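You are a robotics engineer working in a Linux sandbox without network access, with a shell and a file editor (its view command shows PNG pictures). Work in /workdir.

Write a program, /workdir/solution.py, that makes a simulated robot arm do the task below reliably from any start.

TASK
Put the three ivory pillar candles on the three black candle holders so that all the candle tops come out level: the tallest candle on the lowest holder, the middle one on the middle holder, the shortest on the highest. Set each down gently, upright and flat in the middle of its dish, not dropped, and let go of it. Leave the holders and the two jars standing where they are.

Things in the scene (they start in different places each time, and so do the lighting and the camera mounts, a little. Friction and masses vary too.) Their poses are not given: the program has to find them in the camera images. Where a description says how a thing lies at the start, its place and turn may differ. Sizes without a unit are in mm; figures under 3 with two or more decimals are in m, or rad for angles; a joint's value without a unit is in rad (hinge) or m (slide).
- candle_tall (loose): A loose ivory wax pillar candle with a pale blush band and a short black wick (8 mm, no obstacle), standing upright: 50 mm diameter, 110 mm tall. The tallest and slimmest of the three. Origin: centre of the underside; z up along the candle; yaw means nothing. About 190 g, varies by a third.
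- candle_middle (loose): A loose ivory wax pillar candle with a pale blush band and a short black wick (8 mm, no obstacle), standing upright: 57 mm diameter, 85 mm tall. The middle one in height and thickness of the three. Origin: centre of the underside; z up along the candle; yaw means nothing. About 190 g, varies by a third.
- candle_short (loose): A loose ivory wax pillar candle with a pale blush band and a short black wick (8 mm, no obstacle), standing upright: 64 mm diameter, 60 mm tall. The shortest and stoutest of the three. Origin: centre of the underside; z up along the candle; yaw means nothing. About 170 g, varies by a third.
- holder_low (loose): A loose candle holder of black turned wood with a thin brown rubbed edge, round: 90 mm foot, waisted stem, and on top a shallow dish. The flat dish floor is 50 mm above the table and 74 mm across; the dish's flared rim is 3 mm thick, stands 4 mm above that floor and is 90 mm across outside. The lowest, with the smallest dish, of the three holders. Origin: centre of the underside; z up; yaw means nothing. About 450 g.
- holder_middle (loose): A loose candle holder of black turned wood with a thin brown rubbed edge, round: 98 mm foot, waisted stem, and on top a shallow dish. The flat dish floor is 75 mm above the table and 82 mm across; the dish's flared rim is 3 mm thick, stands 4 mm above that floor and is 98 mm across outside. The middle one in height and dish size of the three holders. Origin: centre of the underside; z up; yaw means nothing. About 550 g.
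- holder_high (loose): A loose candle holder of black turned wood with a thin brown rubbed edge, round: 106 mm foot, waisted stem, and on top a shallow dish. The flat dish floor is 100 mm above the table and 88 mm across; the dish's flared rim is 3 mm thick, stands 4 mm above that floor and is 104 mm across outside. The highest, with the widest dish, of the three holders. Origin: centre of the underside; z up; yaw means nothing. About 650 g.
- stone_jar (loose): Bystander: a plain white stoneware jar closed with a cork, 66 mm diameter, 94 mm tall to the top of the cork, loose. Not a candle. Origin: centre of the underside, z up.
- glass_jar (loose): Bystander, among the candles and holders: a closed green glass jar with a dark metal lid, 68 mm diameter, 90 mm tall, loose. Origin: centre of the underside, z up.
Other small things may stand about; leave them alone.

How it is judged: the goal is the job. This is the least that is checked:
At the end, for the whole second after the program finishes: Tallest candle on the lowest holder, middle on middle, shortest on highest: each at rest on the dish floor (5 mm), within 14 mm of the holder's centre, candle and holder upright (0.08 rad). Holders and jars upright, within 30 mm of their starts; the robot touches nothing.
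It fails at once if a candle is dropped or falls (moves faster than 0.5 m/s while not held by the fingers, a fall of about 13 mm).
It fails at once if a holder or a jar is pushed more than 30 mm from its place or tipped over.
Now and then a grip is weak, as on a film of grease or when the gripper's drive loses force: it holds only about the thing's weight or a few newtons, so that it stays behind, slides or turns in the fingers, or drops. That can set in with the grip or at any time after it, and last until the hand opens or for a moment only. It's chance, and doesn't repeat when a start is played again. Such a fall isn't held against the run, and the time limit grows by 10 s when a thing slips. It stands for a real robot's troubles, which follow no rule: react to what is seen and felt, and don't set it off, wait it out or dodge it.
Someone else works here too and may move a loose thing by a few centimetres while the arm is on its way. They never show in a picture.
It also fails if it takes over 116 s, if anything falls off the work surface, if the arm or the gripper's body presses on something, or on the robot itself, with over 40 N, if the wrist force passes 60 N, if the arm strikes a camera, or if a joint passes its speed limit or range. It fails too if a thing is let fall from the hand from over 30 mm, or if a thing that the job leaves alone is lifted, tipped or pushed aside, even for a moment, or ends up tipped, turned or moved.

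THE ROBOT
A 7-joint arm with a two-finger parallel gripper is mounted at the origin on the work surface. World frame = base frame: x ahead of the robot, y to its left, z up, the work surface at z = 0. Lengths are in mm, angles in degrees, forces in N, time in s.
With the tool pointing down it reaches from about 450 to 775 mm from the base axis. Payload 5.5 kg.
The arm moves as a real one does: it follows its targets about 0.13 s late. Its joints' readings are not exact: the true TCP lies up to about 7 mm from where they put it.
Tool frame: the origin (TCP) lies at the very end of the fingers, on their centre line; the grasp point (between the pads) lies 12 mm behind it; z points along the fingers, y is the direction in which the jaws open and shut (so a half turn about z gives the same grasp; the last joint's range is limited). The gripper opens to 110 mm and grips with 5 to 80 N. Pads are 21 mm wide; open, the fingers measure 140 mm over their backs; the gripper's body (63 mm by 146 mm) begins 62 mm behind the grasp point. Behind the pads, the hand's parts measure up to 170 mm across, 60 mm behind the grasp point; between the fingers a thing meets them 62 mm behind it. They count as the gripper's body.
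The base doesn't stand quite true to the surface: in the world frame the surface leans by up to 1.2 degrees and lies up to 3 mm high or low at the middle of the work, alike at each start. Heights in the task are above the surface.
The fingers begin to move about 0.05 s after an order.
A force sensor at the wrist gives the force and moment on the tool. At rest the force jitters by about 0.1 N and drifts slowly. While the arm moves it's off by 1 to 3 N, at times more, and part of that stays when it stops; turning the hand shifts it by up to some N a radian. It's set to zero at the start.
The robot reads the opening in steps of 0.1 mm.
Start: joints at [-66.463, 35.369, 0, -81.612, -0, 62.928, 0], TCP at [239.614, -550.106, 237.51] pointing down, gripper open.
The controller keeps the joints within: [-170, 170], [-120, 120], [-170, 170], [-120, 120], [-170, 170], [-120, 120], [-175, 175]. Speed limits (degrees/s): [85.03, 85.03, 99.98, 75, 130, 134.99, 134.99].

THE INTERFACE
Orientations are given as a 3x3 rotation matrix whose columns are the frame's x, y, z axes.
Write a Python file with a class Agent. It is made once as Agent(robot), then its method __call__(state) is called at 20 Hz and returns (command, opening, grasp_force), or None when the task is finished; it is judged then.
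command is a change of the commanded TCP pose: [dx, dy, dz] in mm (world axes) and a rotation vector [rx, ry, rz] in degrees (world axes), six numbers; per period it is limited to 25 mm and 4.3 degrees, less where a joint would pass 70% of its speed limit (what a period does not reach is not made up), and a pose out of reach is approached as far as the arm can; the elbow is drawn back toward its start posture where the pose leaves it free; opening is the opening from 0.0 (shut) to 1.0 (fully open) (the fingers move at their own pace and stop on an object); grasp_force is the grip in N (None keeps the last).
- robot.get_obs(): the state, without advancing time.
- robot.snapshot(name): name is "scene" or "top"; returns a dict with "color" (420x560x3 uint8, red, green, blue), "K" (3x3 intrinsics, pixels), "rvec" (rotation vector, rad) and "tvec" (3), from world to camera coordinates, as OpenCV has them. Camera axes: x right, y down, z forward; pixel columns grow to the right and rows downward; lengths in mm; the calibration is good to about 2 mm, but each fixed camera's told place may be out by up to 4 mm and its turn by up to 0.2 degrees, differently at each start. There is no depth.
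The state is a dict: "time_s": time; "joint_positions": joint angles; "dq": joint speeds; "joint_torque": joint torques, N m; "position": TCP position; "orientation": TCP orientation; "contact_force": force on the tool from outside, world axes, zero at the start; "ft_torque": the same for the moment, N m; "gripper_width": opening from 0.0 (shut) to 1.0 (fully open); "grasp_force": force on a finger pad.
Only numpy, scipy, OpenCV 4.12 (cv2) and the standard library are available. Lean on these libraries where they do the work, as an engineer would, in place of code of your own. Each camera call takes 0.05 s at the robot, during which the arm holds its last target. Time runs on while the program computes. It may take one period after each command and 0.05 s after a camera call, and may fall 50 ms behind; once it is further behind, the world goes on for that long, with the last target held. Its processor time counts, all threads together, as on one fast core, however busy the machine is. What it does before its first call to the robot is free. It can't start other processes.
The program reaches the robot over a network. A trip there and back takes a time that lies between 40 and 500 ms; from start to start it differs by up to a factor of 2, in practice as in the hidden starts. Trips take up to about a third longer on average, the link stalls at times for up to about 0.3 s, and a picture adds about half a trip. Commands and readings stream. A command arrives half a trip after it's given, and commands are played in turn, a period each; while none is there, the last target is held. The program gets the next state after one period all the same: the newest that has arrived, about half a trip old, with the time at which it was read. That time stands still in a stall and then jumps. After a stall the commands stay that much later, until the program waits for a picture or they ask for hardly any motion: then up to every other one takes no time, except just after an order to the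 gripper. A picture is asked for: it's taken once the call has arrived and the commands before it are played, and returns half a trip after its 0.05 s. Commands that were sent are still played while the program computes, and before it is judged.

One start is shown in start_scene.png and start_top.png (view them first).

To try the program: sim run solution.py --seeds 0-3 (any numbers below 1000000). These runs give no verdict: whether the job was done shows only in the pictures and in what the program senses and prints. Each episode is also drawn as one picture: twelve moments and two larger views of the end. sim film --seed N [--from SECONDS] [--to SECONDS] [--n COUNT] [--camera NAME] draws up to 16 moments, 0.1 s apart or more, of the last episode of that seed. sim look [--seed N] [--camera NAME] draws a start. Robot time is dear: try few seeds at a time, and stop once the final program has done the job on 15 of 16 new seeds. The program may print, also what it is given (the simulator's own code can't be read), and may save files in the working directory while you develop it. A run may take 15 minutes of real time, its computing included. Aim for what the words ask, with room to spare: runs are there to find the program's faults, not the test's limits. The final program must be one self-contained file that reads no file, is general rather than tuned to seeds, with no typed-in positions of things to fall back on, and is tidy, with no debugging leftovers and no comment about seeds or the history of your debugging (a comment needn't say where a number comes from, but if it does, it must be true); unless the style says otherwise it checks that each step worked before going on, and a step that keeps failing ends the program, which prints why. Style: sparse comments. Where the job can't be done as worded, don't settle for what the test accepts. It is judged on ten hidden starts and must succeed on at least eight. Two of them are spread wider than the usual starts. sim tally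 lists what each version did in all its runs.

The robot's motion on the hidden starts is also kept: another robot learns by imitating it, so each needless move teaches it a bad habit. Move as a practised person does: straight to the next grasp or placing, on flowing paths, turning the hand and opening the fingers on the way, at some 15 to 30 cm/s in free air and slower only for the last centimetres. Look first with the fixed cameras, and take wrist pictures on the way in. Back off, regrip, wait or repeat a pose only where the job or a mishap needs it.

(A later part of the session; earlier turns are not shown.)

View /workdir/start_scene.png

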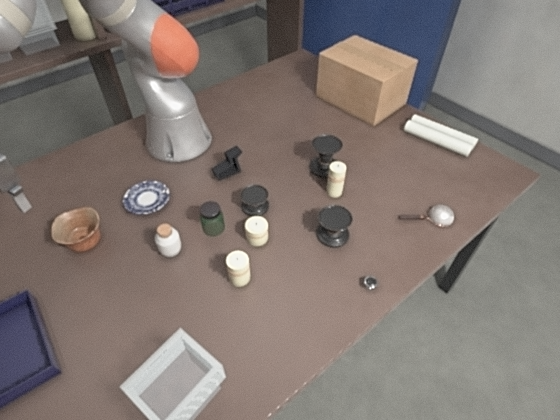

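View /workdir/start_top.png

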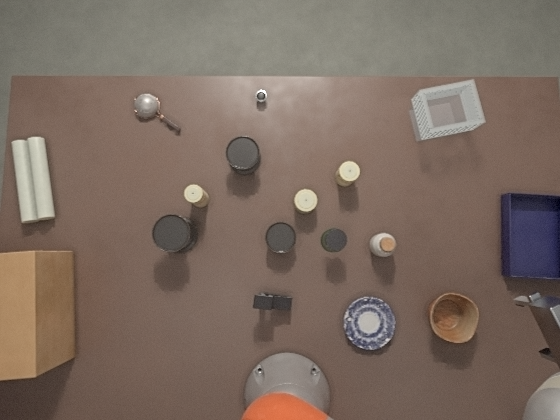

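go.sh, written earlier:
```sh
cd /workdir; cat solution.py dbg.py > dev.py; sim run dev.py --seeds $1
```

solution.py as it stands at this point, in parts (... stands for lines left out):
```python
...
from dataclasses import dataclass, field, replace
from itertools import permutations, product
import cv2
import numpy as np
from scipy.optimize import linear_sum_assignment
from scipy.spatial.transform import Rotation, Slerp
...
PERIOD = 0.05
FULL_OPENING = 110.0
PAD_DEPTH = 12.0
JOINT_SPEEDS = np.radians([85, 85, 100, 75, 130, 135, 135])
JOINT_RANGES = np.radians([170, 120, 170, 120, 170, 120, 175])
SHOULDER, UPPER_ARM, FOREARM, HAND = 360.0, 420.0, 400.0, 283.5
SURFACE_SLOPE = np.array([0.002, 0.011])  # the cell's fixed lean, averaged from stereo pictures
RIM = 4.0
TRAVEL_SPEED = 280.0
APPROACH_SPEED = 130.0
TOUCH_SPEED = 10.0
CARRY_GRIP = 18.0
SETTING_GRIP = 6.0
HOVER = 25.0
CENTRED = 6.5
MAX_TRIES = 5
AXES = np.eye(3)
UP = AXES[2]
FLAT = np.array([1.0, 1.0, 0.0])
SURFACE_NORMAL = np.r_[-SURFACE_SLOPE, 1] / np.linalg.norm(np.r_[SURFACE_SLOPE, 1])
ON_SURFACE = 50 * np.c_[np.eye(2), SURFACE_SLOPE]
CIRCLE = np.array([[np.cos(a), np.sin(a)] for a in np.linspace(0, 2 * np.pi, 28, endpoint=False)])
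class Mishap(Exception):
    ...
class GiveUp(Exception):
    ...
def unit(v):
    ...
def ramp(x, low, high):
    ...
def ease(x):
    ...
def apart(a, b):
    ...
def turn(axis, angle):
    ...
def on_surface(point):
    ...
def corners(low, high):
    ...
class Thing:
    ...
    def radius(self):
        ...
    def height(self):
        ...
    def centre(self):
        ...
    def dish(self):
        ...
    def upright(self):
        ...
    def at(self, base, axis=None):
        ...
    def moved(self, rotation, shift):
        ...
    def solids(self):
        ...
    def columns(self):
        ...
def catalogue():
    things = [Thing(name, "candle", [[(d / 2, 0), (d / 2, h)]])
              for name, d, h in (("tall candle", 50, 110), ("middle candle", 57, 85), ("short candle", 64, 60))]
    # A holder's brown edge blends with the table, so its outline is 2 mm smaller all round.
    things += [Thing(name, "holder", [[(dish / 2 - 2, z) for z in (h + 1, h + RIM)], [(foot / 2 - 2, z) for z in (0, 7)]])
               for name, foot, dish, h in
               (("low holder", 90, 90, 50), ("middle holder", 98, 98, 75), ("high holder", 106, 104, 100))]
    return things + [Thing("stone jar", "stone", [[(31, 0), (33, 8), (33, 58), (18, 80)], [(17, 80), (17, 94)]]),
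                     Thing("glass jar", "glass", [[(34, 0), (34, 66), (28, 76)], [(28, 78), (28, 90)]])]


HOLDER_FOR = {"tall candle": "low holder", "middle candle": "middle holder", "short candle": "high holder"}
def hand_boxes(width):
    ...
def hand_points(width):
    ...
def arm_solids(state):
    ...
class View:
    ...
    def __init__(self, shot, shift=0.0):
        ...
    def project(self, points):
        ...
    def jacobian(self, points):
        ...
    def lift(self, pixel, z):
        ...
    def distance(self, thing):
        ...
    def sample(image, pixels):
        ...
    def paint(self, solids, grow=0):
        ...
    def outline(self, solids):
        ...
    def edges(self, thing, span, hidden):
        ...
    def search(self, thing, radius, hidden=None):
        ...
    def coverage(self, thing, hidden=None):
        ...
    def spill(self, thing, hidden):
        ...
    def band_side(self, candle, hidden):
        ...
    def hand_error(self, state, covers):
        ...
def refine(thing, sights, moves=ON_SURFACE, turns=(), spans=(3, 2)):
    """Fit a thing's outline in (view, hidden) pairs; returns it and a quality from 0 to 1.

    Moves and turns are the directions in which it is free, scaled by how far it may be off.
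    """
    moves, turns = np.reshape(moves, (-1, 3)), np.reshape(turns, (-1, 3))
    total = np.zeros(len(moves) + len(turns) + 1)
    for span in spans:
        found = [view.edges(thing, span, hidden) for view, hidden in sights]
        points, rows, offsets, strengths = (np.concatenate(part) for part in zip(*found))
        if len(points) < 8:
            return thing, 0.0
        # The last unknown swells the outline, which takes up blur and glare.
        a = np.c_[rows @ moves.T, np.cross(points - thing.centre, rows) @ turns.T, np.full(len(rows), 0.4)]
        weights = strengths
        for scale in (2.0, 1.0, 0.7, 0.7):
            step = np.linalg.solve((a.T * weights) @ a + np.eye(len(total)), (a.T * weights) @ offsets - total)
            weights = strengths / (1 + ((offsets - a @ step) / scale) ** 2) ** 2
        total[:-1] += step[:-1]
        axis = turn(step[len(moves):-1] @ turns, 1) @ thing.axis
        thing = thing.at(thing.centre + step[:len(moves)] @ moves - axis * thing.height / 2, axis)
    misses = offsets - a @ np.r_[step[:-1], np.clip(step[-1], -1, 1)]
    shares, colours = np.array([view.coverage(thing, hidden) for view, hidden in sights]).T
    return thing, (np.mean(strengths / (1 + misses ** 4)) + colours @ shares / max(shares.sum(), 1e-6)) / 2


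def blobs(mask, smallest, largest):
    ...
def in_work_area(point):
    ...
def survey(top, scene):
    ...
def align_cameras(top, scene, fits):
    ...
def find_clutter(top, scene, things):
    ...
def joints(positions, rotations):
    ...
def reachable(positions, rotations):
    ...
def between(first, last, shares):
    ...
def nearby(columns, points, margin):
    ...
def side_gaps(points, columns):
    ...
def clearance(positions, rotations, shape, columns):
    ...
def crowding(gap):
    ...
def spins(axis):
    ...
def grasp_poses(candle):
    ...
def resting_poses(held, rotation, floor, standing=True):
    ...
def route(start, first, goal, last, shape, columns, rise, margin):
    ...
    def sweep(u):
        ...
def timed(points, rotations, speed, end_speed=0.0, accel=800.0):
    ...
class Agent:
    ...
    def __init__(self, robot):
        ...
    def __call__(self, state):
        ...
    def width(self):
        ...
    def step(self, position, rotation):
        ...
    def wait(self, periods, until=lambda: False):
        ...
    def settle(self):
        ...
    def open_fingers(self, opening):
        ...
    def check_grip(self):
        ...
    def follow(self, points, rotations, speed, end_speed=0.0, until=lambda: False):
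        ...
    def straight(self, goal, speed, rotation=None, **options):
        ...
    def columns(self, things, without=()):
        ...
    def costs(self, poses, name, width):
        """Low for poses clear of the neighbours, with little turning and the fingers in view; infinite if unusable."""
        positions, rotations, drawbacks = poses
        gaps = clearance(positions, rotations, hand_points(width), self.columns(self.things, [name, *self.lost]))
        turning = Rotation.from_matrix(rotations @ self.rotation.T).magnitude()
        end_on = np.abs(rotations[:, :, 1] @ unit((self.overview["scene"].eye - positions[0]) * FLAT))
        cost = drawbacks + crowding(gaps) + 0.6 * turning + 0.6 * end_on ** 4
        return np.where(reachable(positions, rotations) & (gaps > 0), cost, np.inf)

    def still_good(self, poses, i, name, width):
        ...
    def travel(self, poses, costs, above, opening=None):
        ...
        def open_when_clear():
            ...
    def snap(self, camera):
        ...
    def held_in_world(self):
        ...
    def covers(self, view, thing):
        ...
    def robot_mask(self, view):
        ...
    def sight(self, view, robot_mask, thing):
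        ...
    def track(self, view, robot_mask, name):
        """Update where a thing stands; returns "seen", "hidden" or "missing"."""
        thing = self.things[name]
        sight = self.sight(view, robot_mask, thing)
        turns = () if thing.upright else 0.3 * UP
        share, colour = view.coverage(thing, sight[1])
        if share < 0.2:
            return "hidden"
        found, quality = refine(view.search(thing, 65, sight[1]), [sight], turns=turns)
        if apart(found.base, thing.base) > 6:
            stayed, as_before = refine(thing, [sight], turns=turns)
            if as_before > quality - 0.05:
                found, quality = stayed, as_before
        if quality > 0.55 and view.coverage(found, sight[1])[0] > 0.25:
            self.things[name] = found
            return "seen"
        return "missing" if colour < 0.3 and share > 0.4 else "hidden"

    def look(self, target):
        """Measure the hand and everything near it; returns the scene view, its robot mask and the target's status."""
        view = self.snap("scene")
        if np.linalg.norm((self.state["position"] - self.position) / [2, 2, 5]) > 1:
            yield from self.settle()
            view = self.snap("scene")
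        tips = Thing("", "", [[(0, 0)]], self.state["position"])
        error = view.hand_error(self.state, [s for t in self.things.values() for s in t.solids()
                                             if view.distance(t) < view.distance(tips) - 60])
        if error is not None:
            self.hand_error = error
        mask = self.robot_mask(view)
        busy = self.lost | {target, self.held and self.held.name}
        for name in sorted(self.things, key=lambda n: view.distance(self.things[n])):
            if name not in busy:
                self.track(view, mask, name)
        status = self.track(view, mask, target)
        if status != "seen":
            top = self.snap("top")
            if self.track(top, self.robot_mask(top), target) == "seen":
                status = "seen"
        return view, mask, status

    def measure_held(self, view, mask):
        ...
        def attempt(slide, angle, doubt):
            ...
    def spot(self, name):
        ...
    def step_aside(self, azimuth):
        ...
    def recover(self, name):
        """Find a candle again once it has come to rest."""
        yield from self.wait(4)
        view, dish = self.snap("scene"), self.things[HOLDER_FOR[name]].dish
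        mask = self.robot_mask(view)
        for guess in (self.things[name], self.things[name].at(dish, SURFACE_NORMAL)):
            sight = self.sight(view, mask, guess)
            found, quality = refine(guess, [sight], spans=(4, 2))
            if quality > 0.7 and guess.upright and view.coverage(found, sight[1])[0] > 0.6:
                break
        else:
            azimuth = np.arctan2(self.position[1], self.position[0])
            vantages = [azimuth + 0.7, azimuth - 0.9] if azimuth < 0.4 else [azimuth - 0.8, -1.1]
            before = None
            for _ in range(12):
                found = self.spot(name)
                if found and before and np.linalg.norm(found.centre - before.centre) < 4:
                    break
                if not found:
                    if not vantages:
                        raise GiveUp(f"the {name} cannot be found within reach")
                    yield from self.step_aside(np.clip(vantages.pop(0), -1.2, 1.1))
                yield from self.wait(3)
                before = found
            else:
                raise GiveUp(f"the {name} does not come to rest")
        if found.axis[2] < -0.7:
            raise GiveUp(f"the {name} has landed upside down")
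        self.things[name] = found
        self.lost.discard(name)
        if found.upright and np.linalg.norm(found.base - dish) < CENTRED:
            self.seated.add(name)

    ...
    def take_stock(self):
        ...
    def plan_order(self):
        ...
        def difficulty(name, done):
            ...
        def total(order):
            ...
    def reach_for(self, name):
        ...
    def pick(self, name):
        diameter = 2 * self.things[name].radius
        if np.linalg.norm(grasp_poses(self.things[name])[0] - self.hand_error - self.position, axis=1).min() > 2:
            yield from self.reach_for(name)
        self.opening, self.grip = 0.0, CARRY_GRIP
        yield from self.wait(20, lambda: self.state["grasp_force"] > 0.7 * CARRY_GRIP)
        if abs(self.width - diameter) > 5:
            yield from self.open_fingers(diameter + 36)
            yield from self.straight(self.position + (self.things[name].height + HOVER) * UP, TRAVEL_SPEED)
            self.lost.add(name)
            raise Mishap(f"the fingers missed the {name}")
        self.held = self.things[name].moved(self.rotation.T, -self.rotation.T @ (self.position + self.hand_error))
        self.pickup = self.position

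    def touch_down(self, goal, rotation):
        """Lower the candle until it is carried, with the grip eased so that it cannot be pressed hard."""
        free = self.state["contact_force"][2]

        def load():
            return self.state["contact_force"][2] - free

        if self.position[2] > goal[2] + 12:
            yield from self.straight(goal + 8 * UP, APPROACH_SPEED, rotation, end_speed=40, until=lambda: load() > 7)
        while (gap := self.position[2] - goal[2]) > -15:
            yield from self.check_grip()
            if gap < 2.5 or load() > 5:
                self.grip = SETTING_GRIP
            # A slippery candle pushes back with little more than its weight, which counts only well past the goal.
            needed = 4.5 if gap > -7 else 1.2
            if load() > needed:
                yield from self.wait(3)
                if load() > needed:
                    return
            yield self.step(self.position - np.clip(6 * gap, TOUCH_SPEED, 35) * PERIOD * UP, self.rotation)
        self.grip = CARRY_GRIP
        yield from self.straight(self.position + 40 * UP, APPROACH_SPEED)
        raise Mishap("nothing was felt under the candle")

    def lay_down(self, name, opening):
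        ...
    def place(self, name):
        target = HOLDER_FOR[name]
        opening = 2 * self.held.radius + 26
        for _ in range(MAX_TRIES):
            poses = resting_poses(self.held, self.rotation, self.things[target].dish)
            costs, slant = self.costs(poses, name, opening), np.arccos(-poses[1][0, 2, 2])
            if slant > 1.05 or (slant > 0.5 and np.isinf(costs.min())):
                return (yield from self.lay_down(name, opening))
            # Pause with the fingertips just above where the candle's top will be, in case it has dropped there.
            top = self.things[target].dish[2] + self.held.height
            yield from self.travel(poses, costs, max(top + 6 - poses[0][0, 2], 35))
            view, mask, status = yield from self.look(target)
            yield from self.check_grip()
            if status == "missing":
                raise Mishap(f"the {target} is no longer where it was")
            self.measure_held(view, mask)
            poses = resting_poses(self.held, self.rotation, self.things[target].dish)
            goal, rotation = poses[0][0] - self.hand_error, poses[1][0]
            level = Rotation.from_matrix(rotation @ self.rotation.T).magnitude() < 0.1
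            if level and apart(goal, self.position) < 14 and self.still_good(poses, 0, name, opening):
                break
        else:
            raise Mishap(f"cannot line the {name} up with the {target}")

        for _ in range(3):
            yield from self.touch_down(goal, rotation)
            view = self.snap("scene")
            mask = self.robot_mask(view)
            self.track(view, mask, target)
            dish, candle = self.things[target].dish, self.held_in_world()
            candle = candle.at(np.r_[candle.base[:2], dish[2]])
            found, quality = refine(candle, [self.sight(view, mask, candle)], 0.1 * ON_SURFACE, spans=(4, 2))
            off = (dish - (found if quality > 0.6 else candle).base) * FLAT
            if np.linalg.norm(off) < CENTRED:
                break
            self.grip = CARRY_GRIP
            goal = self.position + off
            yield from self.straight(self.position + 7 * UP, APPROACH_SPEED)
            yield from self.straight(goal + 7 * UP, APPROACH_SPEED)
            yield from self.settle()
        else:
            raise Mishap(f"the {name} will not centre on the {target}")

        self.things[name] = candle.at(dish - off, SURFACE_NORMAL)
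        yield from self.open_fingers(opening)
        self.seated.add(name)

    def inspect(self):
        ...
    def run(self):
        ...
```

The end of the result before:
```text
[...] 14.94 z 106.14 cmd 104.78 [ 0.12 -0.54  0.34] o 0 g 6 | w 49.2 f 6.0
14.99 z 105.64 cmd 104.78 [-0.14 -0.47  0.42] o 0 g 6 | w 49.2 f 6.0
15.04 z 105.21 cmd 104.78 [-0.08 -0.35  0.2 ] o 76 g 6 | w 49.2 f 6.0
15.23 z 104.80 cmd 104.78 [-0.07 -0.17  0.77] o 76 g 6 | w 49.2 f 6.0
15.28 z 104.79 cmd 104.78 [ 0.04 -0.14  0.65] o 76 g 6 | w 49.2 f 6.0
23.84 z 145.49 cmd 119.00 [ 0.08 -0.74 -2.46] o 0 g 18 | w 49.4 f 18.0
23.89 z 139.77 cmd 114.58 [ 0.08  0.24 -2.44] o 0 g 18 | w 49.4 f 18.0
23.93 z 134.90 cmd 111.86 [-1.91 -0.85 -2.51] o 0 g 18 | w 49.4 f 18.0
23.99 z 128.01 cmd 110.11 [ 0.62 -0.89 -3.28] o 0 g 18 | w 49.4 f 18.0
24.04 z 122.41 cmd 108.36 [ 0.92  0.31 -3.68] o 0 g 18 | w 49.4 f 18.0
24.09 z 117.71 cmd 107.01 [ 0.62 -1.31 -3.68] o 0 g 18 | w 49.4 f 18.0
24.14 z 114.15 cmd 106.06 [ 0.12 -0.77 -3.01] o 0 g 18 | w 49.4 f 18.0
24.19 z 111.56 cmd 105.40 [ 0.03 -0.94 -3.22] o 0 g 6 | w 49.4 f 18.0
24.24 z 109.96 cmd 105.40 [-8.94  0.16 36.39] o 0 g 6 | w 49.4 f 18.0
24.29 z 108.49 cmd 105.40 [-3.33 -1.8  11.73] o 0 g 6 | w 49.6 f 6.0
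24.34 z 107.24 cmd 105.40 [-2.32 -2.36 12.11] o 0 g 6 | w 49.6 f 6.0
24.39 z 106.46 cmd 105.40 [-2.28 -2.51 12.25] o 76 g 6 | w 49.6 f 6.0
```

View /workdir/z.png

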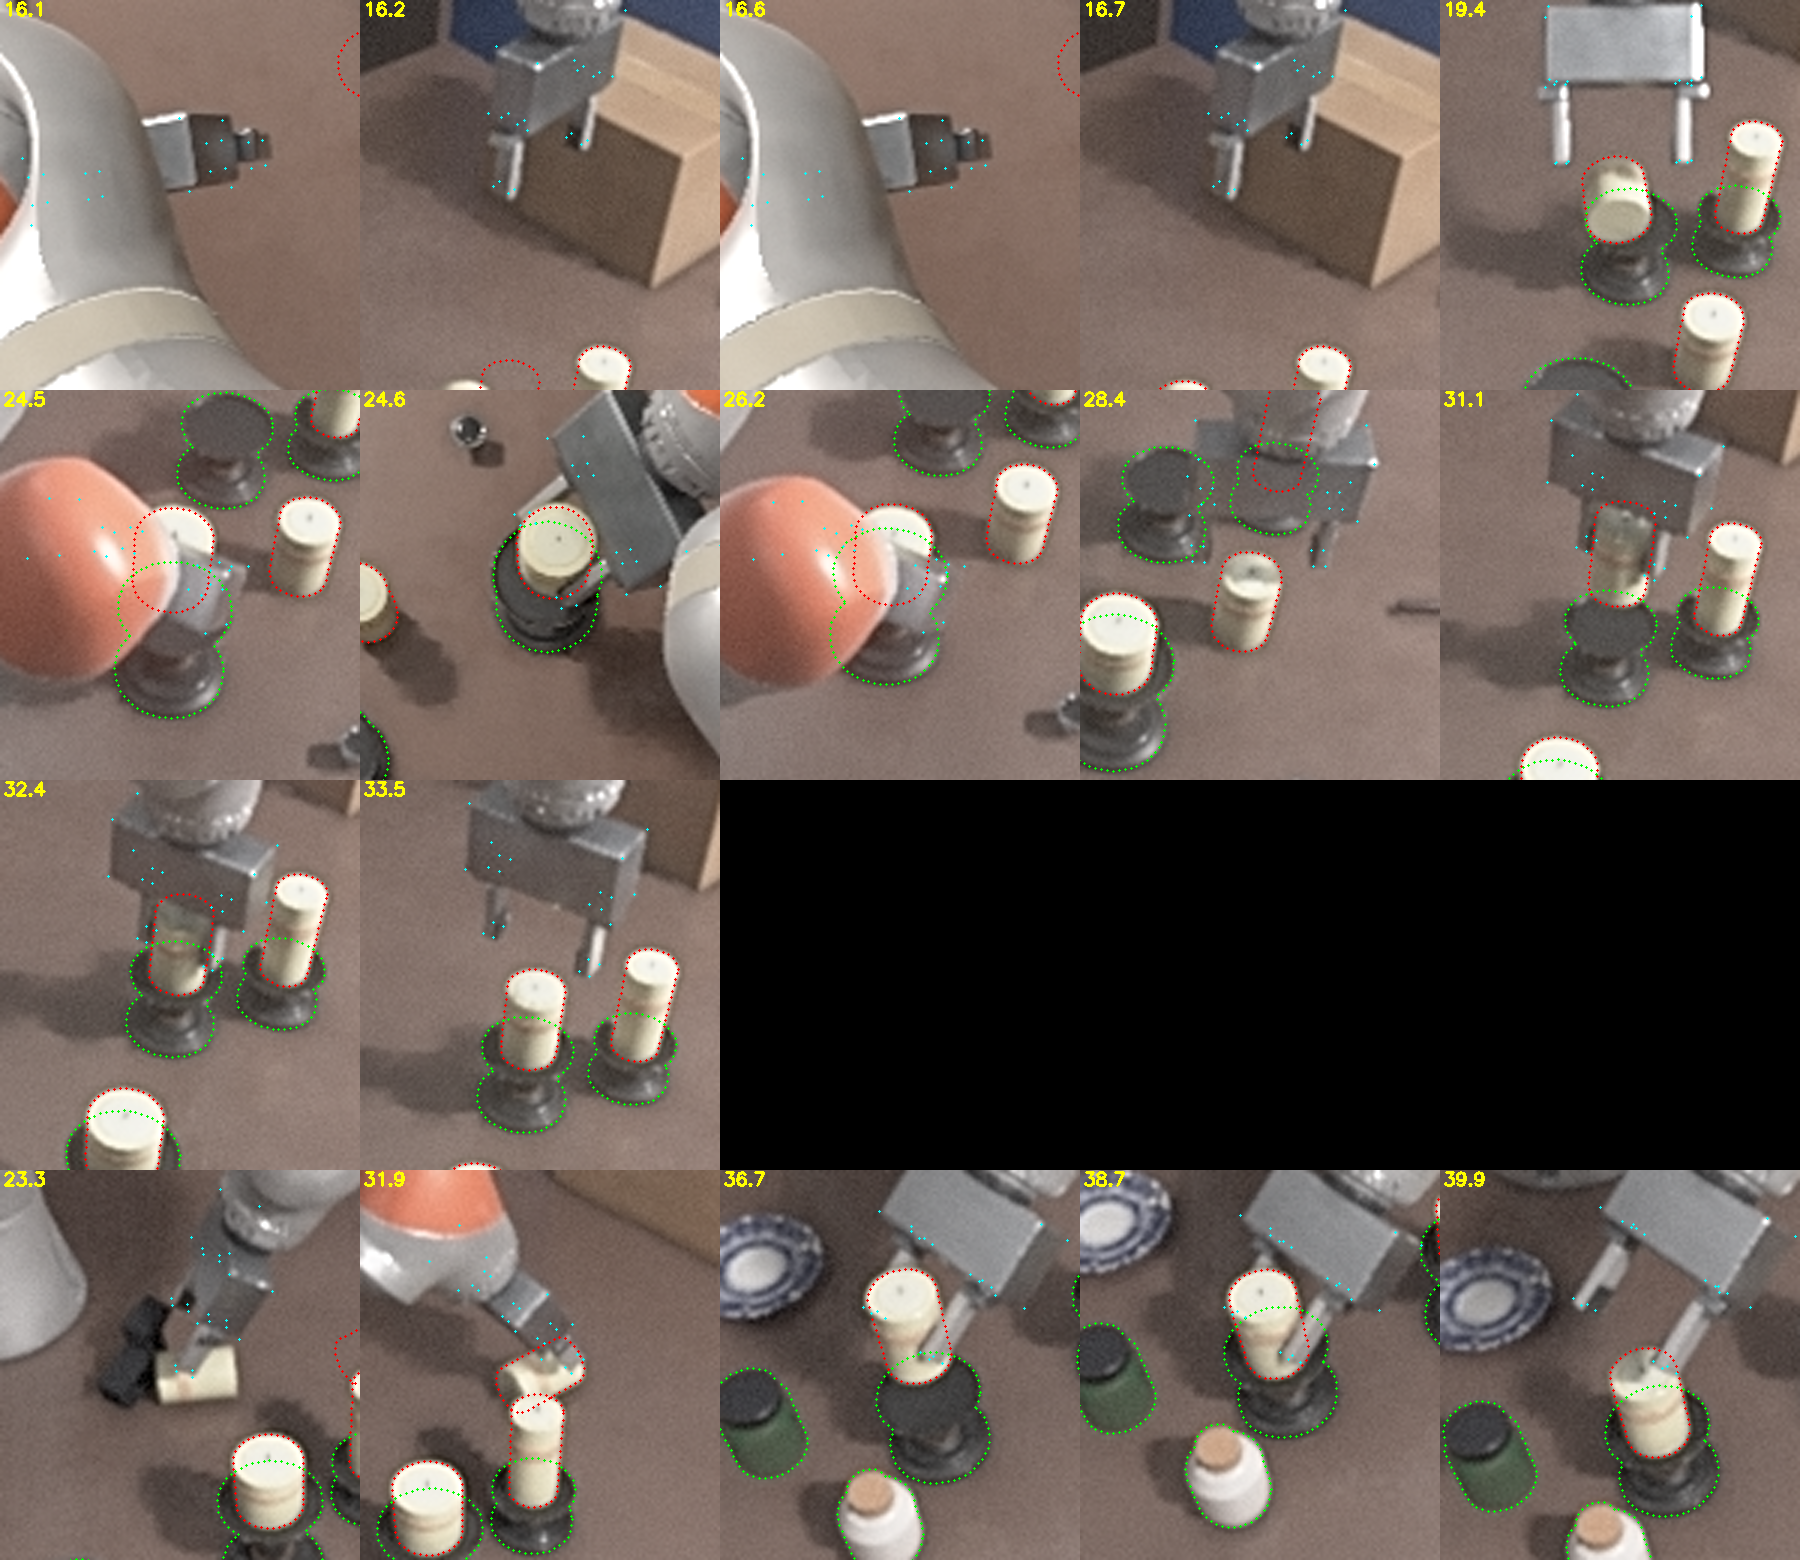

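```bash
cd /workdir; python3 - <<'E'
s=open('solution.py').read()
def rep(a,b):
    global s
    assert s.count(a)==1,a
    s=s.replace(a,b)
def span(a,b,new):
    global s
    i=s.index(a);j=s.index(b,i);s=s[:i]+new+s[j:]
span("        if self.position[2] > goal[2] + 12:","        self.grip = CARRY_GRIP\n        yield from self.straight(self.position + 40",'''        if self.position[2] > goal[2] + 14:
            yield from self.straight(goal + 10 * UP, APPROACH_SPEED, rotation, end_speed=40, until=lambda: load() > 7)
        while (gap := self.position[2] - goal[2]) > -15:
            yield from self.check_grip()
            if gap < 5.5 or load() > 5:
                self.grip = SETTING_GRIP
            # A slippery candle pushes back with little more than its weight, which counts only well past the goal.
            needed = 4.5 if gap > -7 else 1.2
            if load() > needed:
                yield from self.wait(1 if load() > 9 else 3)
                if load() > needed:
                    return
            speed = np.clip(6 * (gap - 2), TOUCH_SPEED, 35)
            yield self.step(self.position - speed * PERIOD * UP, self.rotation)
''')
span("        end_on = np.abs(","        return np.where(reachable",'''        camera = unit((self.overview["scene"].eye - positions[0]) * FLAT)
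        hiding = 0.6 * (rotations[:, :, 1] @ camera) ** 4 + 3 * np.maximum(-rotations[:, :, 2] @ camera, 0)
        cost = drawbacks + crowding(gaps) + 0.6 * turning + hiding
''')
rep('''        yield from self.wait(20, lambda: self.state["grasp_force"] > 0.7 * CARRY_GRIP)
''','''        yield from self.wait(25, lambda: self.width < diameter + 3)
        yield from self.wait(4, lambda: self.state["grasp_force"] > 0.7 * CARRY_GRIP)
''')
span("        view, dish = self.snap(\"scene\")","            azimuth = np.arctan2(self.position[1], self.position[0])\n            vantages",'''        view, last = self.snap("scene"), self.things[name]
        sight = self.sight(view, self.robot_mask(view), last)
        found, quality = refine(last, [sight], spans=(4, 2))
        stayed_behind = last.upright and quality > 0.7 and view.coverage(found, sight[1])[0] > 0.6
        if not stayed_behind:
''')
rep("np.linalg.norm(found.base - dish) < CENTRED","np.linalg.norm(found.base - self.things[HOLDER_FOR[name]].dish) < CENTRED")
rep('''            self.things[name] = found
            return "seen"
''','''            # A half-hidden thing is measured too poorly to be worth a small correction.
            if share > 0.6 or not thing.upright or apart(found.base, thing.base) > 11:
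                self.things[name] = found
            return "seen"
''')
span('        tips = Thing("", ""',"        if error is not None",'''        depth = np.linalg.norm(self.position - view.eye)
        in_front = [solid for t in self.things.values() if view.distance(t) < depth - 60 for solid in t.solids()]
        error = view.hand_error(self.state, in_front)
''')
span('    things += [Thing(name, "holder"',"    return things + [",'''    things += [Thing(name, "holder", [[(dish / 2 - 2, h + 1), (dish / 2 - 2, h + RIM)],
                                      [(foot / 2 - 2, 0), (foot / 2 - 2, 7)]])
               for name, foot, dish, h in
               (("low holder", 90, 90, 50), ("middle holder", 98, 98, 75), ("high holder", 106, 104, 100))]
''')
rep("""        a = np.c_[rows""","""        a = np.c_[rows""")
open('solution.py','w').write(s)
E
awk 'length>120' solution.py; python3 -m pyflakes solution.py 2>&1|head; OMP_NUM_THREADS=1 python3 t4.py 11 12 13 14 15 16 17 18 19 20 | head -20; sh go.sh 40-43 | grep -v -e drawn -e look
```

```text
292 [0.3 0.8 2.4]
[[  0.5   0.3   1.5   0.    0.6   0.6   2.1   0.    0.7   0.8   3.2   0. ]
 [  1.    0.4   3.    0.    1.3   0.8   4.4   0.    1.5   0.9   5.1   0. ]
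 [  0.5   0.3   0.9   0.    1.4   0.8   4.1   0.    1.9   1.1   8.8   0. ]
 [  0.5   0.3   1.9   0.    1.4   0.6   3.1   0.    1.5   0.7   3.6   0. ]
 [  8.8   0.4   2.8  14.3  12.8   1.3  12.5  14.3  17.9   2.1  20.6  14.3]
 [  8.2   0.4   3.4  14.3  15.9   1.5  10.   14.3  17.3   1.9  18.4  14.3]
 [  3.1   0.5   4.7   7.3  19.    0.9  13.4  14.6  39.3   2.2  55.7 104.4]
 [  4.1   0.5   4.1   8.8  28.    1.4  10.2  34.4  43.1   1.6  30.2  34.4]]
seed 40: ran (24.07 s, 0.32 s of it while the program computed)
  peaks (forces smoothed over 0.04 s; joint_speed as a share of its limit): {'wrist_N': 13.71, 'joint_speed': 0.59}
  printed:
    3.58    track stone jar seen 5.7
    4.73 picked middle candle 56.1 [658.9  -9.3  40.3] slant 1 gap 60
    6.85    held q 0.75 n 24 [ 0.6  0.1 -1.8] [0. 0.] 
    7.91    touch dz 2.6 peak 10.6 now 15.8 took 1.00
    8.26 PLACED middle candle q 0.90 off [-0.7  0.4]
    12.00 picked tall candle 49.1 [403.8 190.8  64.4] slant 1 gap 60
    13.36    held q 0.77 n 6 [ 0.8  0.5 -2.9] [-0.  0.] 
    14.51    touch dz 1.5 peak 14.8 now 14.5 took 1.15
    14.79 PLACED tall candle q 0.86 off [1.  1.4]
    17.59 picked short candle 63.1 [632.6 139.4  26.7] slant 1 gap 39
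    20.12    held q 0.95 n 1 [0.  0.1 0.1] [ 0. -0.] 
    21.32    touch dz 0.5 peak 14.7 now 14.3 took 1.20
    21.66 PLACED short candle q 0.87 off [ 0.9 -0. ]
    All three candles stand on their holders.
    log 24
seed 41: ran (25.47 s, 0.32 s of it while the program computed)
  peaks (forces smoothed over 0.04 s; joint_speed as a share of its limit): {'wrist_N': 11.89, 'joint_speed': 0.57}; upsets: ['candle_tall was moved 15 mm at 6.7 s']
  printed:
    4.27 picked middle candle 56.5 [ 612.2 -210.    38.4] slant 1 gap 60
    6.72    held q 0.80 n 6 [0.2 0.3 0.3] [ 0. -0.] 
    7.97    touch dz -0.1 peak 10.9 now 15.2 took 1.25
    8.29 PLACED middle candle q 0.96 off [ 2.1 -0.2]
    10.25    track tall candle seen 15.0
    11.82 picked tall candle 49.4 [519.5 346.8  67.4] slant 1 gap 52
    13.46    held q 0.81 n 6 [-0.7 -0.6  6.6] [-0.  0.] 
    14.46    touch dz 2.0 peak 11.5 now 14.1 took 1.00
    14.72 PLACED tall candle q 0.92 off [ 0.6 -0.7]
    17.68 picked short candle 63.3 [410.6 380.7  28.9] slant 1 gap 60
    21.92    held q 0.98 n 1 [-0.3 -0.6  0.6] [0. 0.] 
    22.97    touch dz 1.8 peak 9.9 now 15.8 took 1.05
    23.23 PLACED short candle q 1.00 off [-0.4  0.3]
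    All three candles stand on their holders.
    log 26
seed 42: ran (23.61 s, 0.31 s of it while the program computed)
  peaks (forces smoothed over 0.04 s; joint_speed as a share of its limit): {'wrist_N': 13.77, 'joint_speed': 0.59}
  printed:
    3.45    track stone jar seen 5.4
    4.56 picked tall candle 49.2 [ 702.3 -128.9   63.8] slant 1 gap 60
    6.33    held q 0.92 n 1 [1.6 1.  3.6] [-0.  0.] 
    7.88    touch dz -2.7 peak 8.5 now 14.0 took 1.55
    8.31 PLACED tall candle q 0.98 off [ 2.6 -1.2]
    10.86 picked middle candle 56.0 [473.8 -89.2  40.2] slant 1 gap 58
    12.55    held q 0.92 n 1 [0.2 0.5 1.9] [-0.  0.] 
    14.15    touch dz -3.1 peak 15.8 now 15.0 took 1.60
    14.51 PLACED middle candle q 1.00 off [ 2.8 -1.8]
    17.85 picked short candle 63.2 [511.6 343.3  30.1] slant 1 gap 49
    19.69    held q 0.87 n 1 [0.6 1.  1.5] [0. 0.] 
    20.99    touch dz -0.9 peak 15.3 now 14.8 took 1.30
    21.33 PLACED short candle q 0.97 off [ 3.1 -0.6]
    All three candles stand on their holders.
    log 23
seed 43: ran (26.31 s, 0.31 s of it while the program computed)
  peaks (forces smoothed over 0.04 s; joint_speed as a share of its limit): {'wrist_N': 13.13, 'joint_speed': 0.58}
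  printed:
    3.80 picked tall candle 49.2 [ 574.3 -278.3   60. ] slant 1 gap 60
    6.33    held q 0.76 n 24 [0.6 0.6 1.6] [ 0. -0.] 
    7.95    touch dz -2.3 peak 14.6 now 14.1 took 1.55
    8.22 PLACED tall candle q 0.88 off [ 3.4 -0.7]
    10.93 picked middle candle 56.5 [426.2 310.3  42.2] slant 1 gap 60
    13.89    held q 0.77 n 6 [ 2.3 -0.   3.4] [ 0. -0.] 
    15.64    touch dz -5.0 peak 14.3 now 14.7 took 1.75
    15.93 PLACED middle candle q 0.88 off [ 3.4 -1. ]
    19.02 picked short candle 63.5 [ 450.8 -210.    22.3] slant 1 gap 45
    22.27    held q 0.83 n 1 [-0.3  0.   1.5] [-0.  0.] 
    23.76    touch dz -2.7 peak 9.6 now 12.6 took 1.50
    24.06 PLACED short candle q 0.89 off [ 2.1 -3. ]
    All three candles stand on their holders.
    log 25
4 run
```

```bash
cd /workdir; cat > ends.py <<'E'
import sys,re,cv2,numpy as np
f=re.findall(r'picture: (\S+)',open(sys.argv[1]).read());o=[]
for p in f:
    im=cv2.imread(p)[675:];c=cv2.resize(im[90:370,690:1090],None,fx=1.2,fy=1.2,interpolation=cv2.INTER_CUBIC)
    cv2.putText(c,p.split('_')[-1][:-4],(5,20),0,.7,(0,255,255),2);o.append(c)
cv2.imwrite('z.png',np.vstack([np.hstack(o[i:i+4]) for i in range(0,len(o),4)]))
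E
sim run solution.py --seeds 100-107 > r1.txt; grep -v drawn r1.txt; python3 ends.py r1.txt
```

View /workdir/z.png

```text
seed 100: ran (26.56 s, 0.37 s of it while the program computed)
  peaks (forces smoothed over 0.04 s; joint_speed as a share of its limit): {'wrist_N': 12.19, 'joint_speed': 0.5}
  printed:
    All three candles stand on their holders.
seed 101: ran (27.22 s, 0.28 s of it while the program computed)
  peaks (forces smoothed over 0.04 s; joint_speed as a share of its limit): {'wrist_N': 12.7, 'joint_speed': 0.53}
  printed:
    Trying again: the tall candle slipped out of the fingers
    All three candles stand on their holders.
seed 102: ran (27.01 s, 0.35 s of it while the program computed)
  peaks (forces smoothed over 0.04 s; joint_speed as a share of its limit): {'wrist_N': 13.13, 'joint_speed': 0.37}; upsets: ['candle_tall was moved 26 mm at 10.1 s']
  printed:
    All three candles stand on their holders.
seed 103: ran (23.27 s, 0.32 s of it while the program computed)
  peaks (forces smoothed over 0.04 s; joint_speed as a share of its limit): {'wrist_N': 13.62, 'joint_speed': 0.52}; upsets: ['candle_tall was moved 18 mm at 4.7 s']
  printed:
    All three candles stand on their holders.
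seed 104: ran (25.71 s, 0.31 s of it while the program computed)
  peaks (forces smoothed over 0.04 s; joint_speed as a share of its limit): {'wrist_N': 12.76, 'joint_speed': 0.59}
  printed:
    Trying again: the grip on the short candle went weak
    All three candles stand on their holders.
seed 105: ran (26.71 s, 0.3 s of it while the program computed)
  peaks (forces smoothed over 0.04 s; joint_speed as a share of its limit): {'wrist_N': 12.3, 'joint_speed': 0.59}; upsets: ['candle_tall was moved 29 mm at 2.0 s']
  printed:
    All three candles stand on their holders.
seed 106: ran (23.84 s, 0.27 s of it while the program computed)
  peaks (forces smoothed over 0.04 s; joint_speed as a share of its limit): {'wrist_N': 12.85, 'joint_speed': 0.59}
  printed:
    All three candles stand on their holders.
seed 107: ran (25.03 s, 0.49 s of it while the program computed)
  peaks (forces smoothed over 0.04 s; joint_speed as a share of its limit): {'wrist_N': 12.16, 'joint_speed': 0.59}
  printed:
    All three candles stand on their holders.
8 run
```

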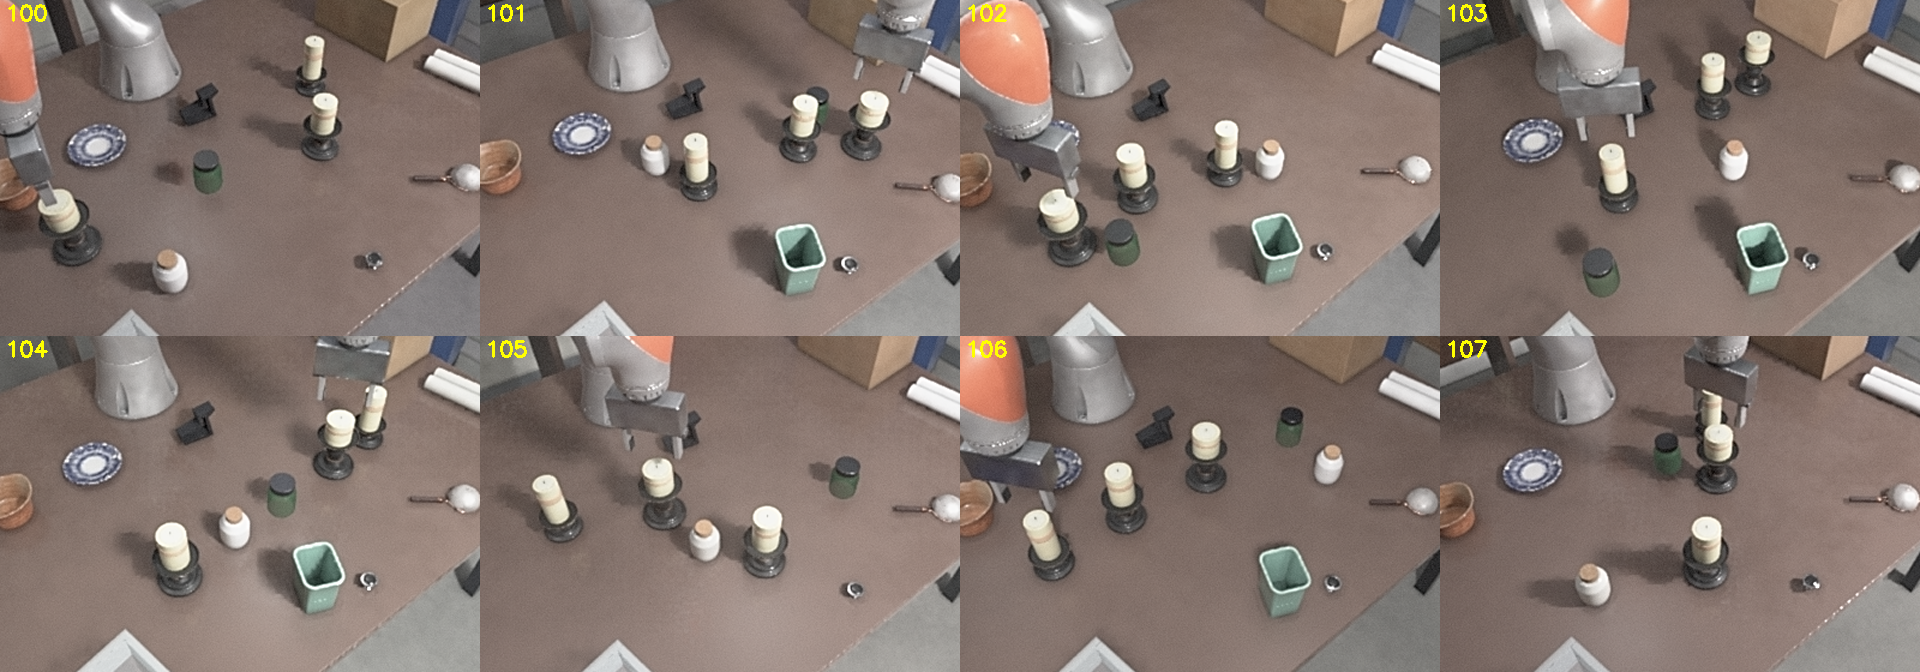

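```bash
cd /workdir; sim run solution.py --seeds 108-115 > r2.txt; grep -v drawn r2.txt; python3 ends.py r2.txt; sim tally
```

View /workdir/z.png

```text
seed 108: ran (29.33 s, 0.6 s of it while the program computed)
  peaks (forces smoothed over 0.04 s; joint_speed as a share of its limit): {'wrist_N': 11.91, 'joint_speed': 0.59}; upsets: ['candle_tall was moved 27 mm at 2.3 s']
  printed:
    Trying again: the tall candle slipped out of the fingers
    All three candles stand on their holders.
seed 109: ran (24.39 s, 0.26 s of it while the program computed)
  peaks (forces smoothed over 0.04 s; joint_speed as a share of its limit): {'wrist_N': 12.07, 'joint_speed': 0.59}
  printed:
    All three candles stand on their holders.
seed 110: ran (22.99 s, 0.37 s of it while the program computed)
  peaks (forces smoothed over 0.04 s; joint_speed as a share of its limit): {'wrist_N': 12.2, 'joint_speed': 0.58}
  printed:
    All three candles stand on their holders.
seed 111: ran (24.28 s, 0.28 s of it while the program computed)
  peaks (forces smoothed over 0.04 s; joint_speed as a share of its limit): {'wrist_N': 14.04, 'joint_speed': 0.58}
  printed:
    All three candles stand on their holders.
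seed 112: ran (28.61 s, 0.27 s of it while the program computed)
  peaks (forces smoothed over 0.04 s; joint_speed as a share of its limit): {'wrist_N': 14.24, 'joint_speed': 0.46}
  printed:
    Trying again: the grip on the short candle went weak
    All three candles stand on their holders.
seed 113: ran (24.39 s, 0.35 s of it while the program computed)
  peaks (forces smoothed over 0.04 s; joint_speed as a share of its limit): {'wrist_N': 12.63, 'joint_speed': 0.58}
  printed:
    All three candles stand on their holders.
seed 114: ran (23.88 s, 0.27 s of it while the program computed)
  peaks (forces smoothed over 0.04 s; joint_speed as a share of its limit): {'wrist_N': 11.7, 'joint_speed': 0.58}
  printed:
    All three candles stand on their holders.
seed 115: ran (22.32 s, 0.28 s of it while the program computed)
  peaks (forces smoothed over 0.04 s; joint_speed as a share of its limit): {'wrist_N': 13.46, 'joint_speed': 0.59}
  printed:
    All three candles stand on their holders.
8 run
versions 1-4: 18 runs
version 5, dev.py: 4 runs, on seeds 0-3; peak wrist force 14 N, highest fall 0 mm, largest shift of a thing to be left alone 0 mm
version 6, devdrop.py: 2 runs, on seeds 8-9; peak wrist force 13 N, highest fall 0 mm, largest shift of a thing to be left alone 0 mm
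version 7, devdrop.py: 1 runs, on seeds 1; peak wrist force 4 N, highest fall 103 mm, largest shift of a thing to be left alone 0 mm
version 8, devdrop.py: 1 runs, on seeds 9; peak wrist force 13 N, highest fall 106 mm, largest shift of a thing to be left alone 1 mm
version 9, devdrop.py: 1 runs, on seeds 1; peak wrist force 14 N, highest fall 115 mm, largest shift of a thing to be left alone 0 mm
version 10, devdrop.py: 1 runs, on seeds 9; peak wrist force 13 N, highest fall 107 mm, largest shift of a thing to be left alone 4 mm
version 11, dev.py: 6 runs, on seeds 20-25; peak wrist force 15 N, highest fall 0 mm, largest shift of a thing to be left alone 0 mm
version 12, dev.py: 4 runs, on seeds 30-33; peak wrist force 26 N, highest fall 0 mm, largest shift of a thing to be left alone 0 mm
version 13, devdrop.py: 1 runs, on seeds 22; peak wrist force 14 N, highest fall 69 mm, largest shift of a thing to be left alone 2 mm
version 14, devdrop.py: 1 runs, on seeds 21; peak wrist force 13 N, highest fall 117 mm, largest shift of a thing to be left alone 38 mm
version 15, dev.py: 4 runs, on seeds 40-43; peak wrist force 14 N, highest fall 0 mm, largest shift of a thing to be left alone 0 mm
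version 16, solution.py as it stands: 16 runs, on seeds 100-115; peak wrist force 14 N, highest fall 0 mm, largest shift of a thing to be left alone 0 mm
```

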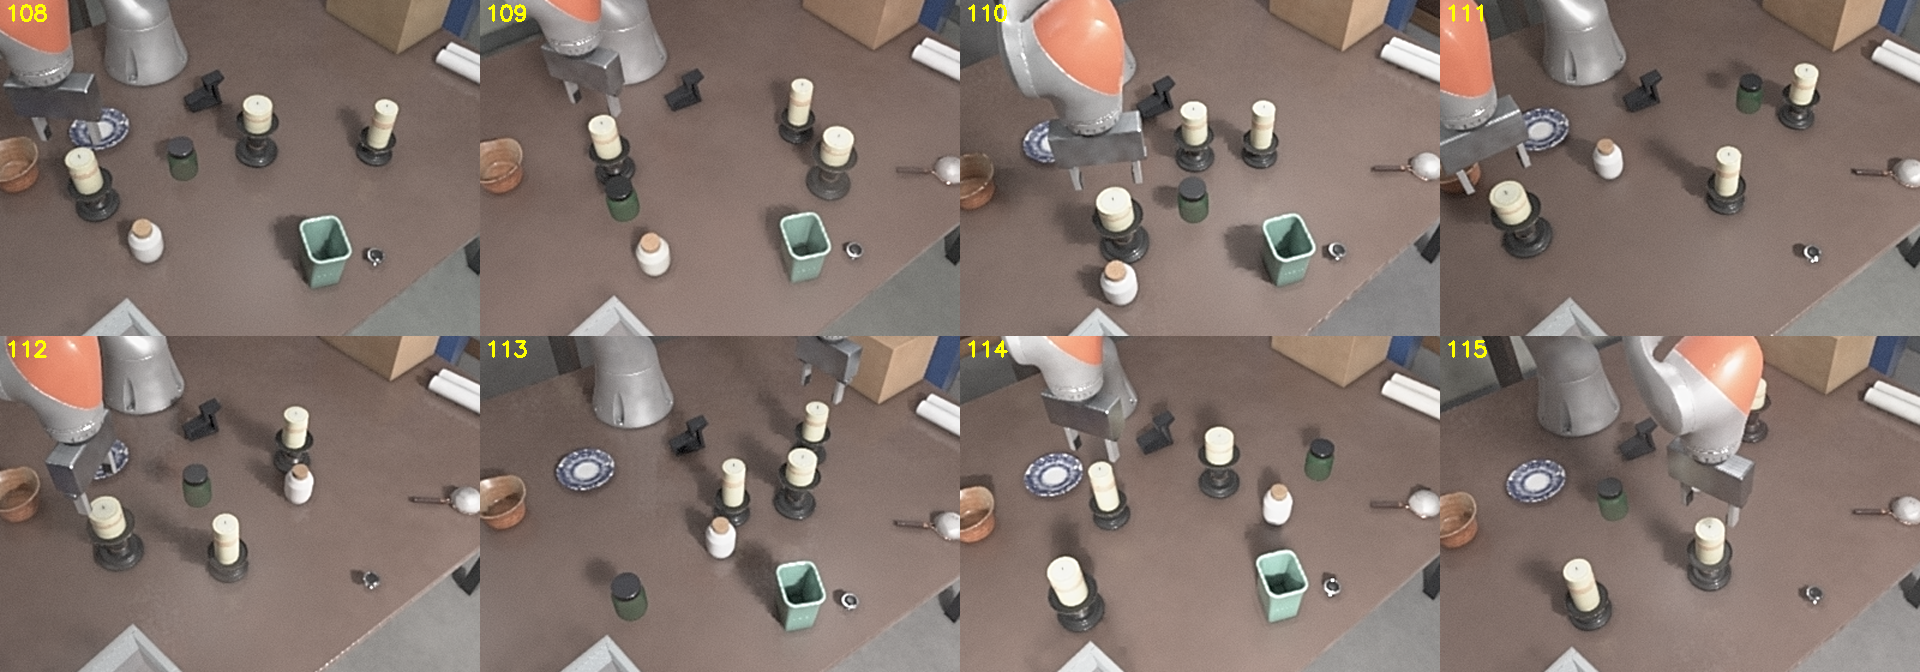

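```bash
cd /workdir; python3 - <<'E'
import pickle,cv2,numpy as np
l,p=pickle.load(open('logs/22.pkl','rb'));o=[]
for x in p[:-1]:
    t=x[3]['time_s']
    if x[0]=='scene' and t>14.5:
        c=cv2.resize(x[1]['color'][115:290,130:350,::-1],None,fx=2,fy=2,interpolation=cv2.INTER_CUBIC);cv2.putText(c,'%.1f'%t,(3,20),0,.7,(0,255,255),2);o.append(c)
o=(o+[o[0]*0]*8)[:12]
cv2.imwrite('z.png',np.vstack([np.hstack(o[i:i+4]) for i in(0,4,8)]))
E
sim film --seed 21 --from 18 --to 19.6 --n 16 --camera scene; cp $(ls -t pics/*|head -1) z2.png; grep -n "#" solution.py
```

View /workdir/z.png

View /workdir/z2.png

```text
picture: /workdir/pics/part_1_21.png
23:SURFACE_SLOPE = np.array([0.002, 0.011])  # the cell's fixed lean, averaged from stereo pictures
79:# Shapes
132:    # A holder's brown edge blends with the table, so its outline is 2 mm smaller all round.
173:# Vision
344:        # One camera leaves depth open: take the likeliest error, height being the best known.
362:        # The last unknown swells the outline, which takes up blur and glare.
447:# Planning
538:        # Bow outward where the straight line would come too close to the base.
583:    allowed = 0.6 if rotations[:, 2, 2].max() < -0.98 else 0.45  # the elbow strays when the hand slants
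610:        self.held = None  # the candle in the fingers, in the tool frame
611:        self.pickup = None  # where it was taken, until it has been lifted clear
622:    # Moving
737:    # Looking
777:            # A half-hidden thing is measured too poorly to be worth a small correction.
898:    # The job
1001:            # A slippery candle pushes back with little more than its weight, which counts only well past the goal.
1039:            # Pause with the fingertips just above where the candle's top will be, in case it has dropped there.
```

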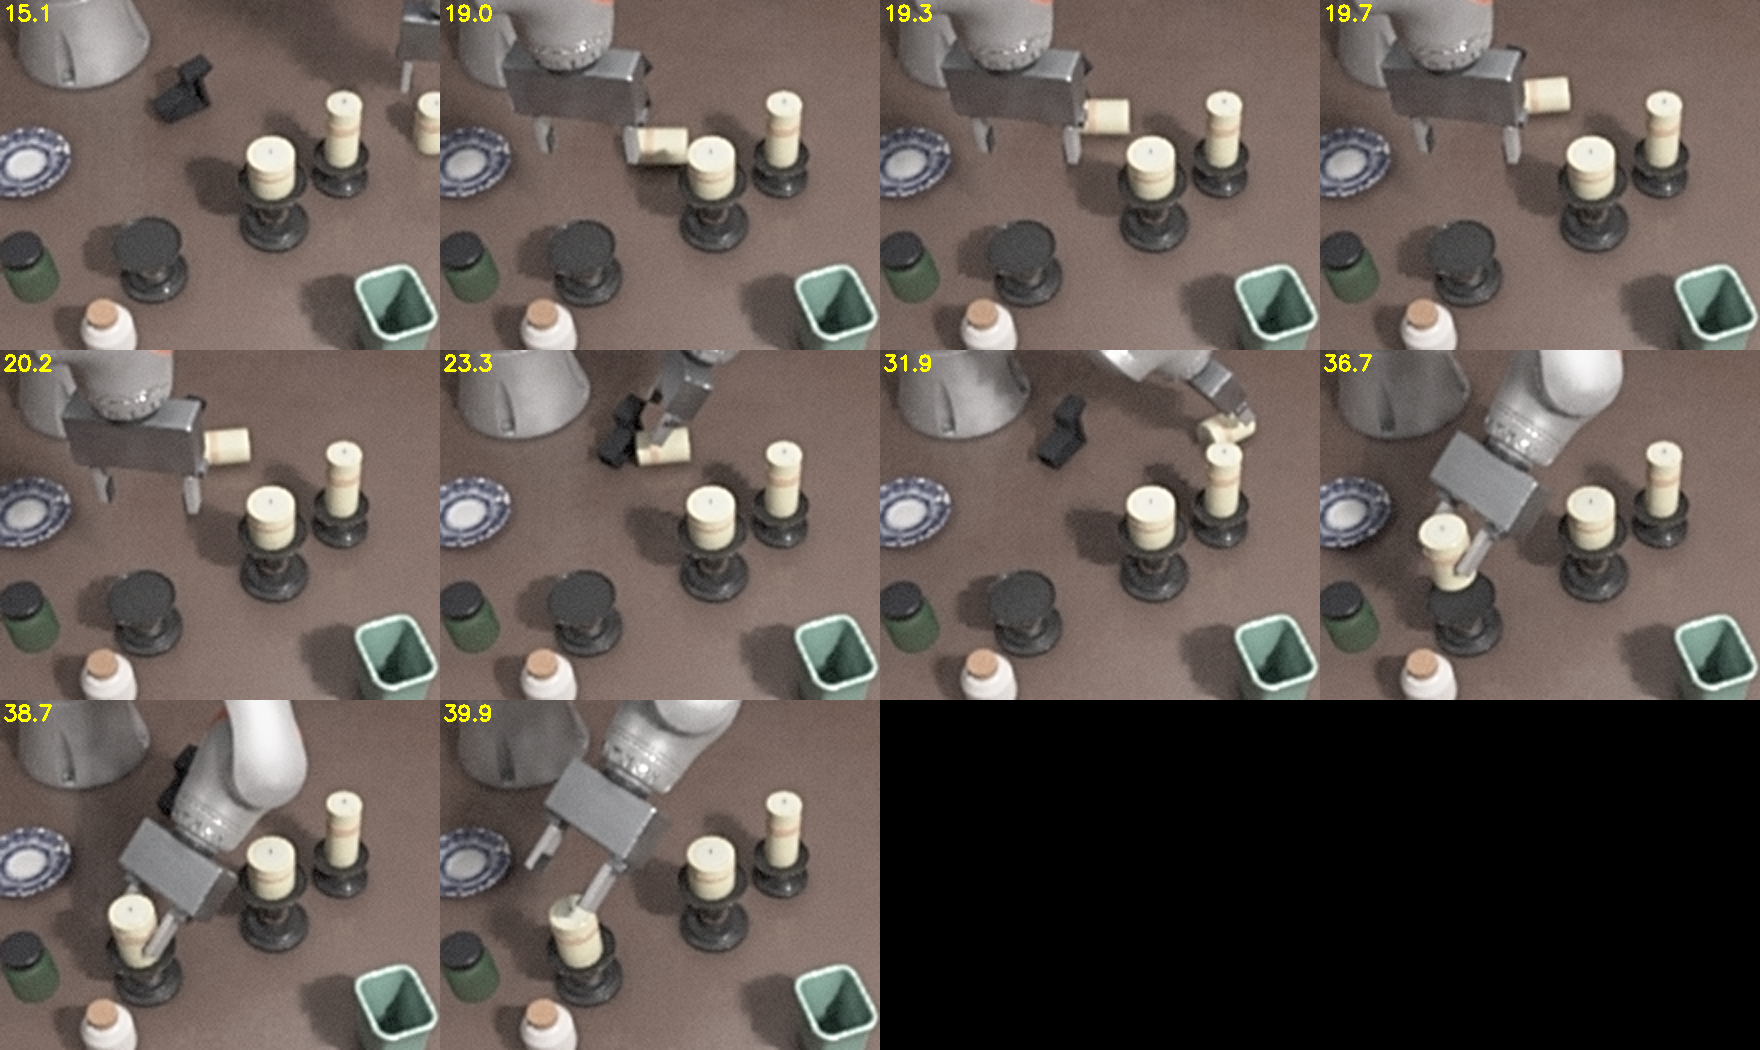

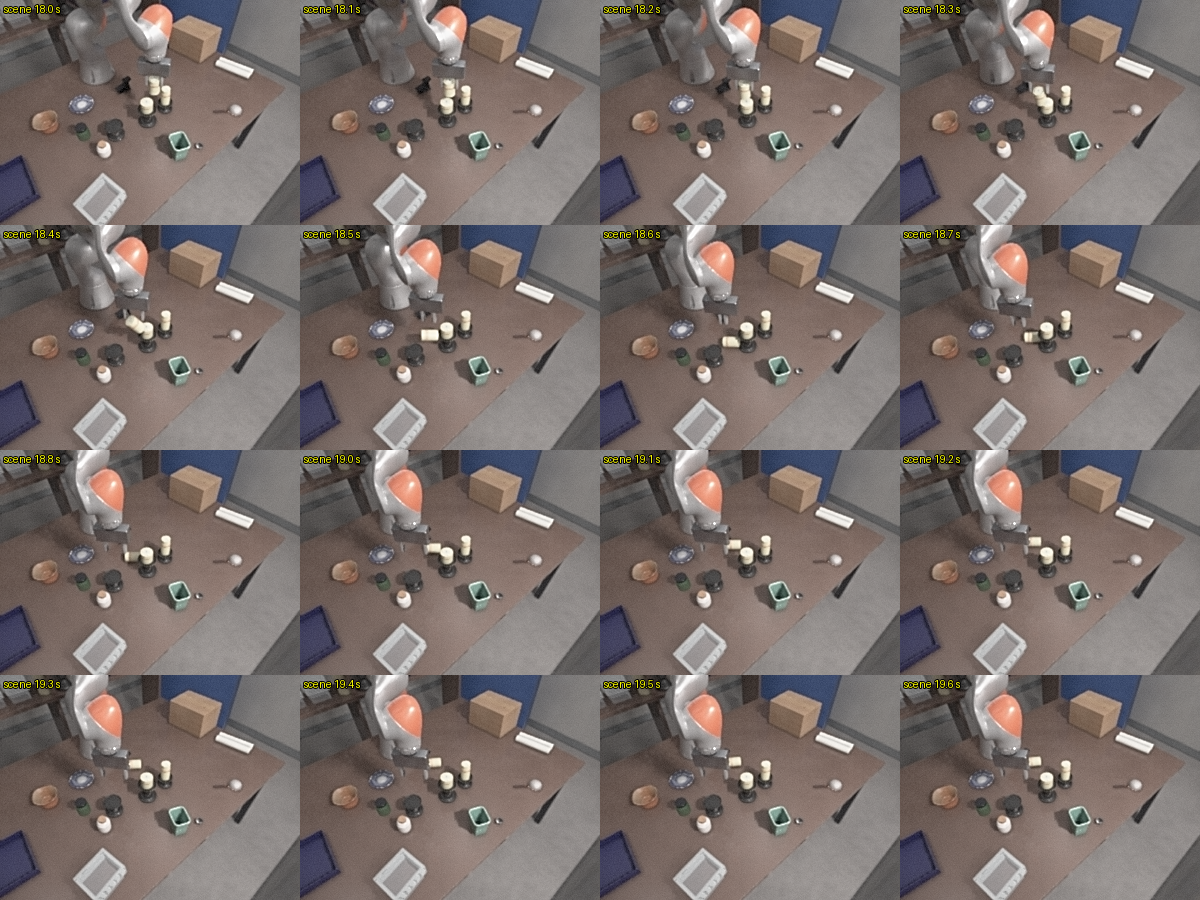

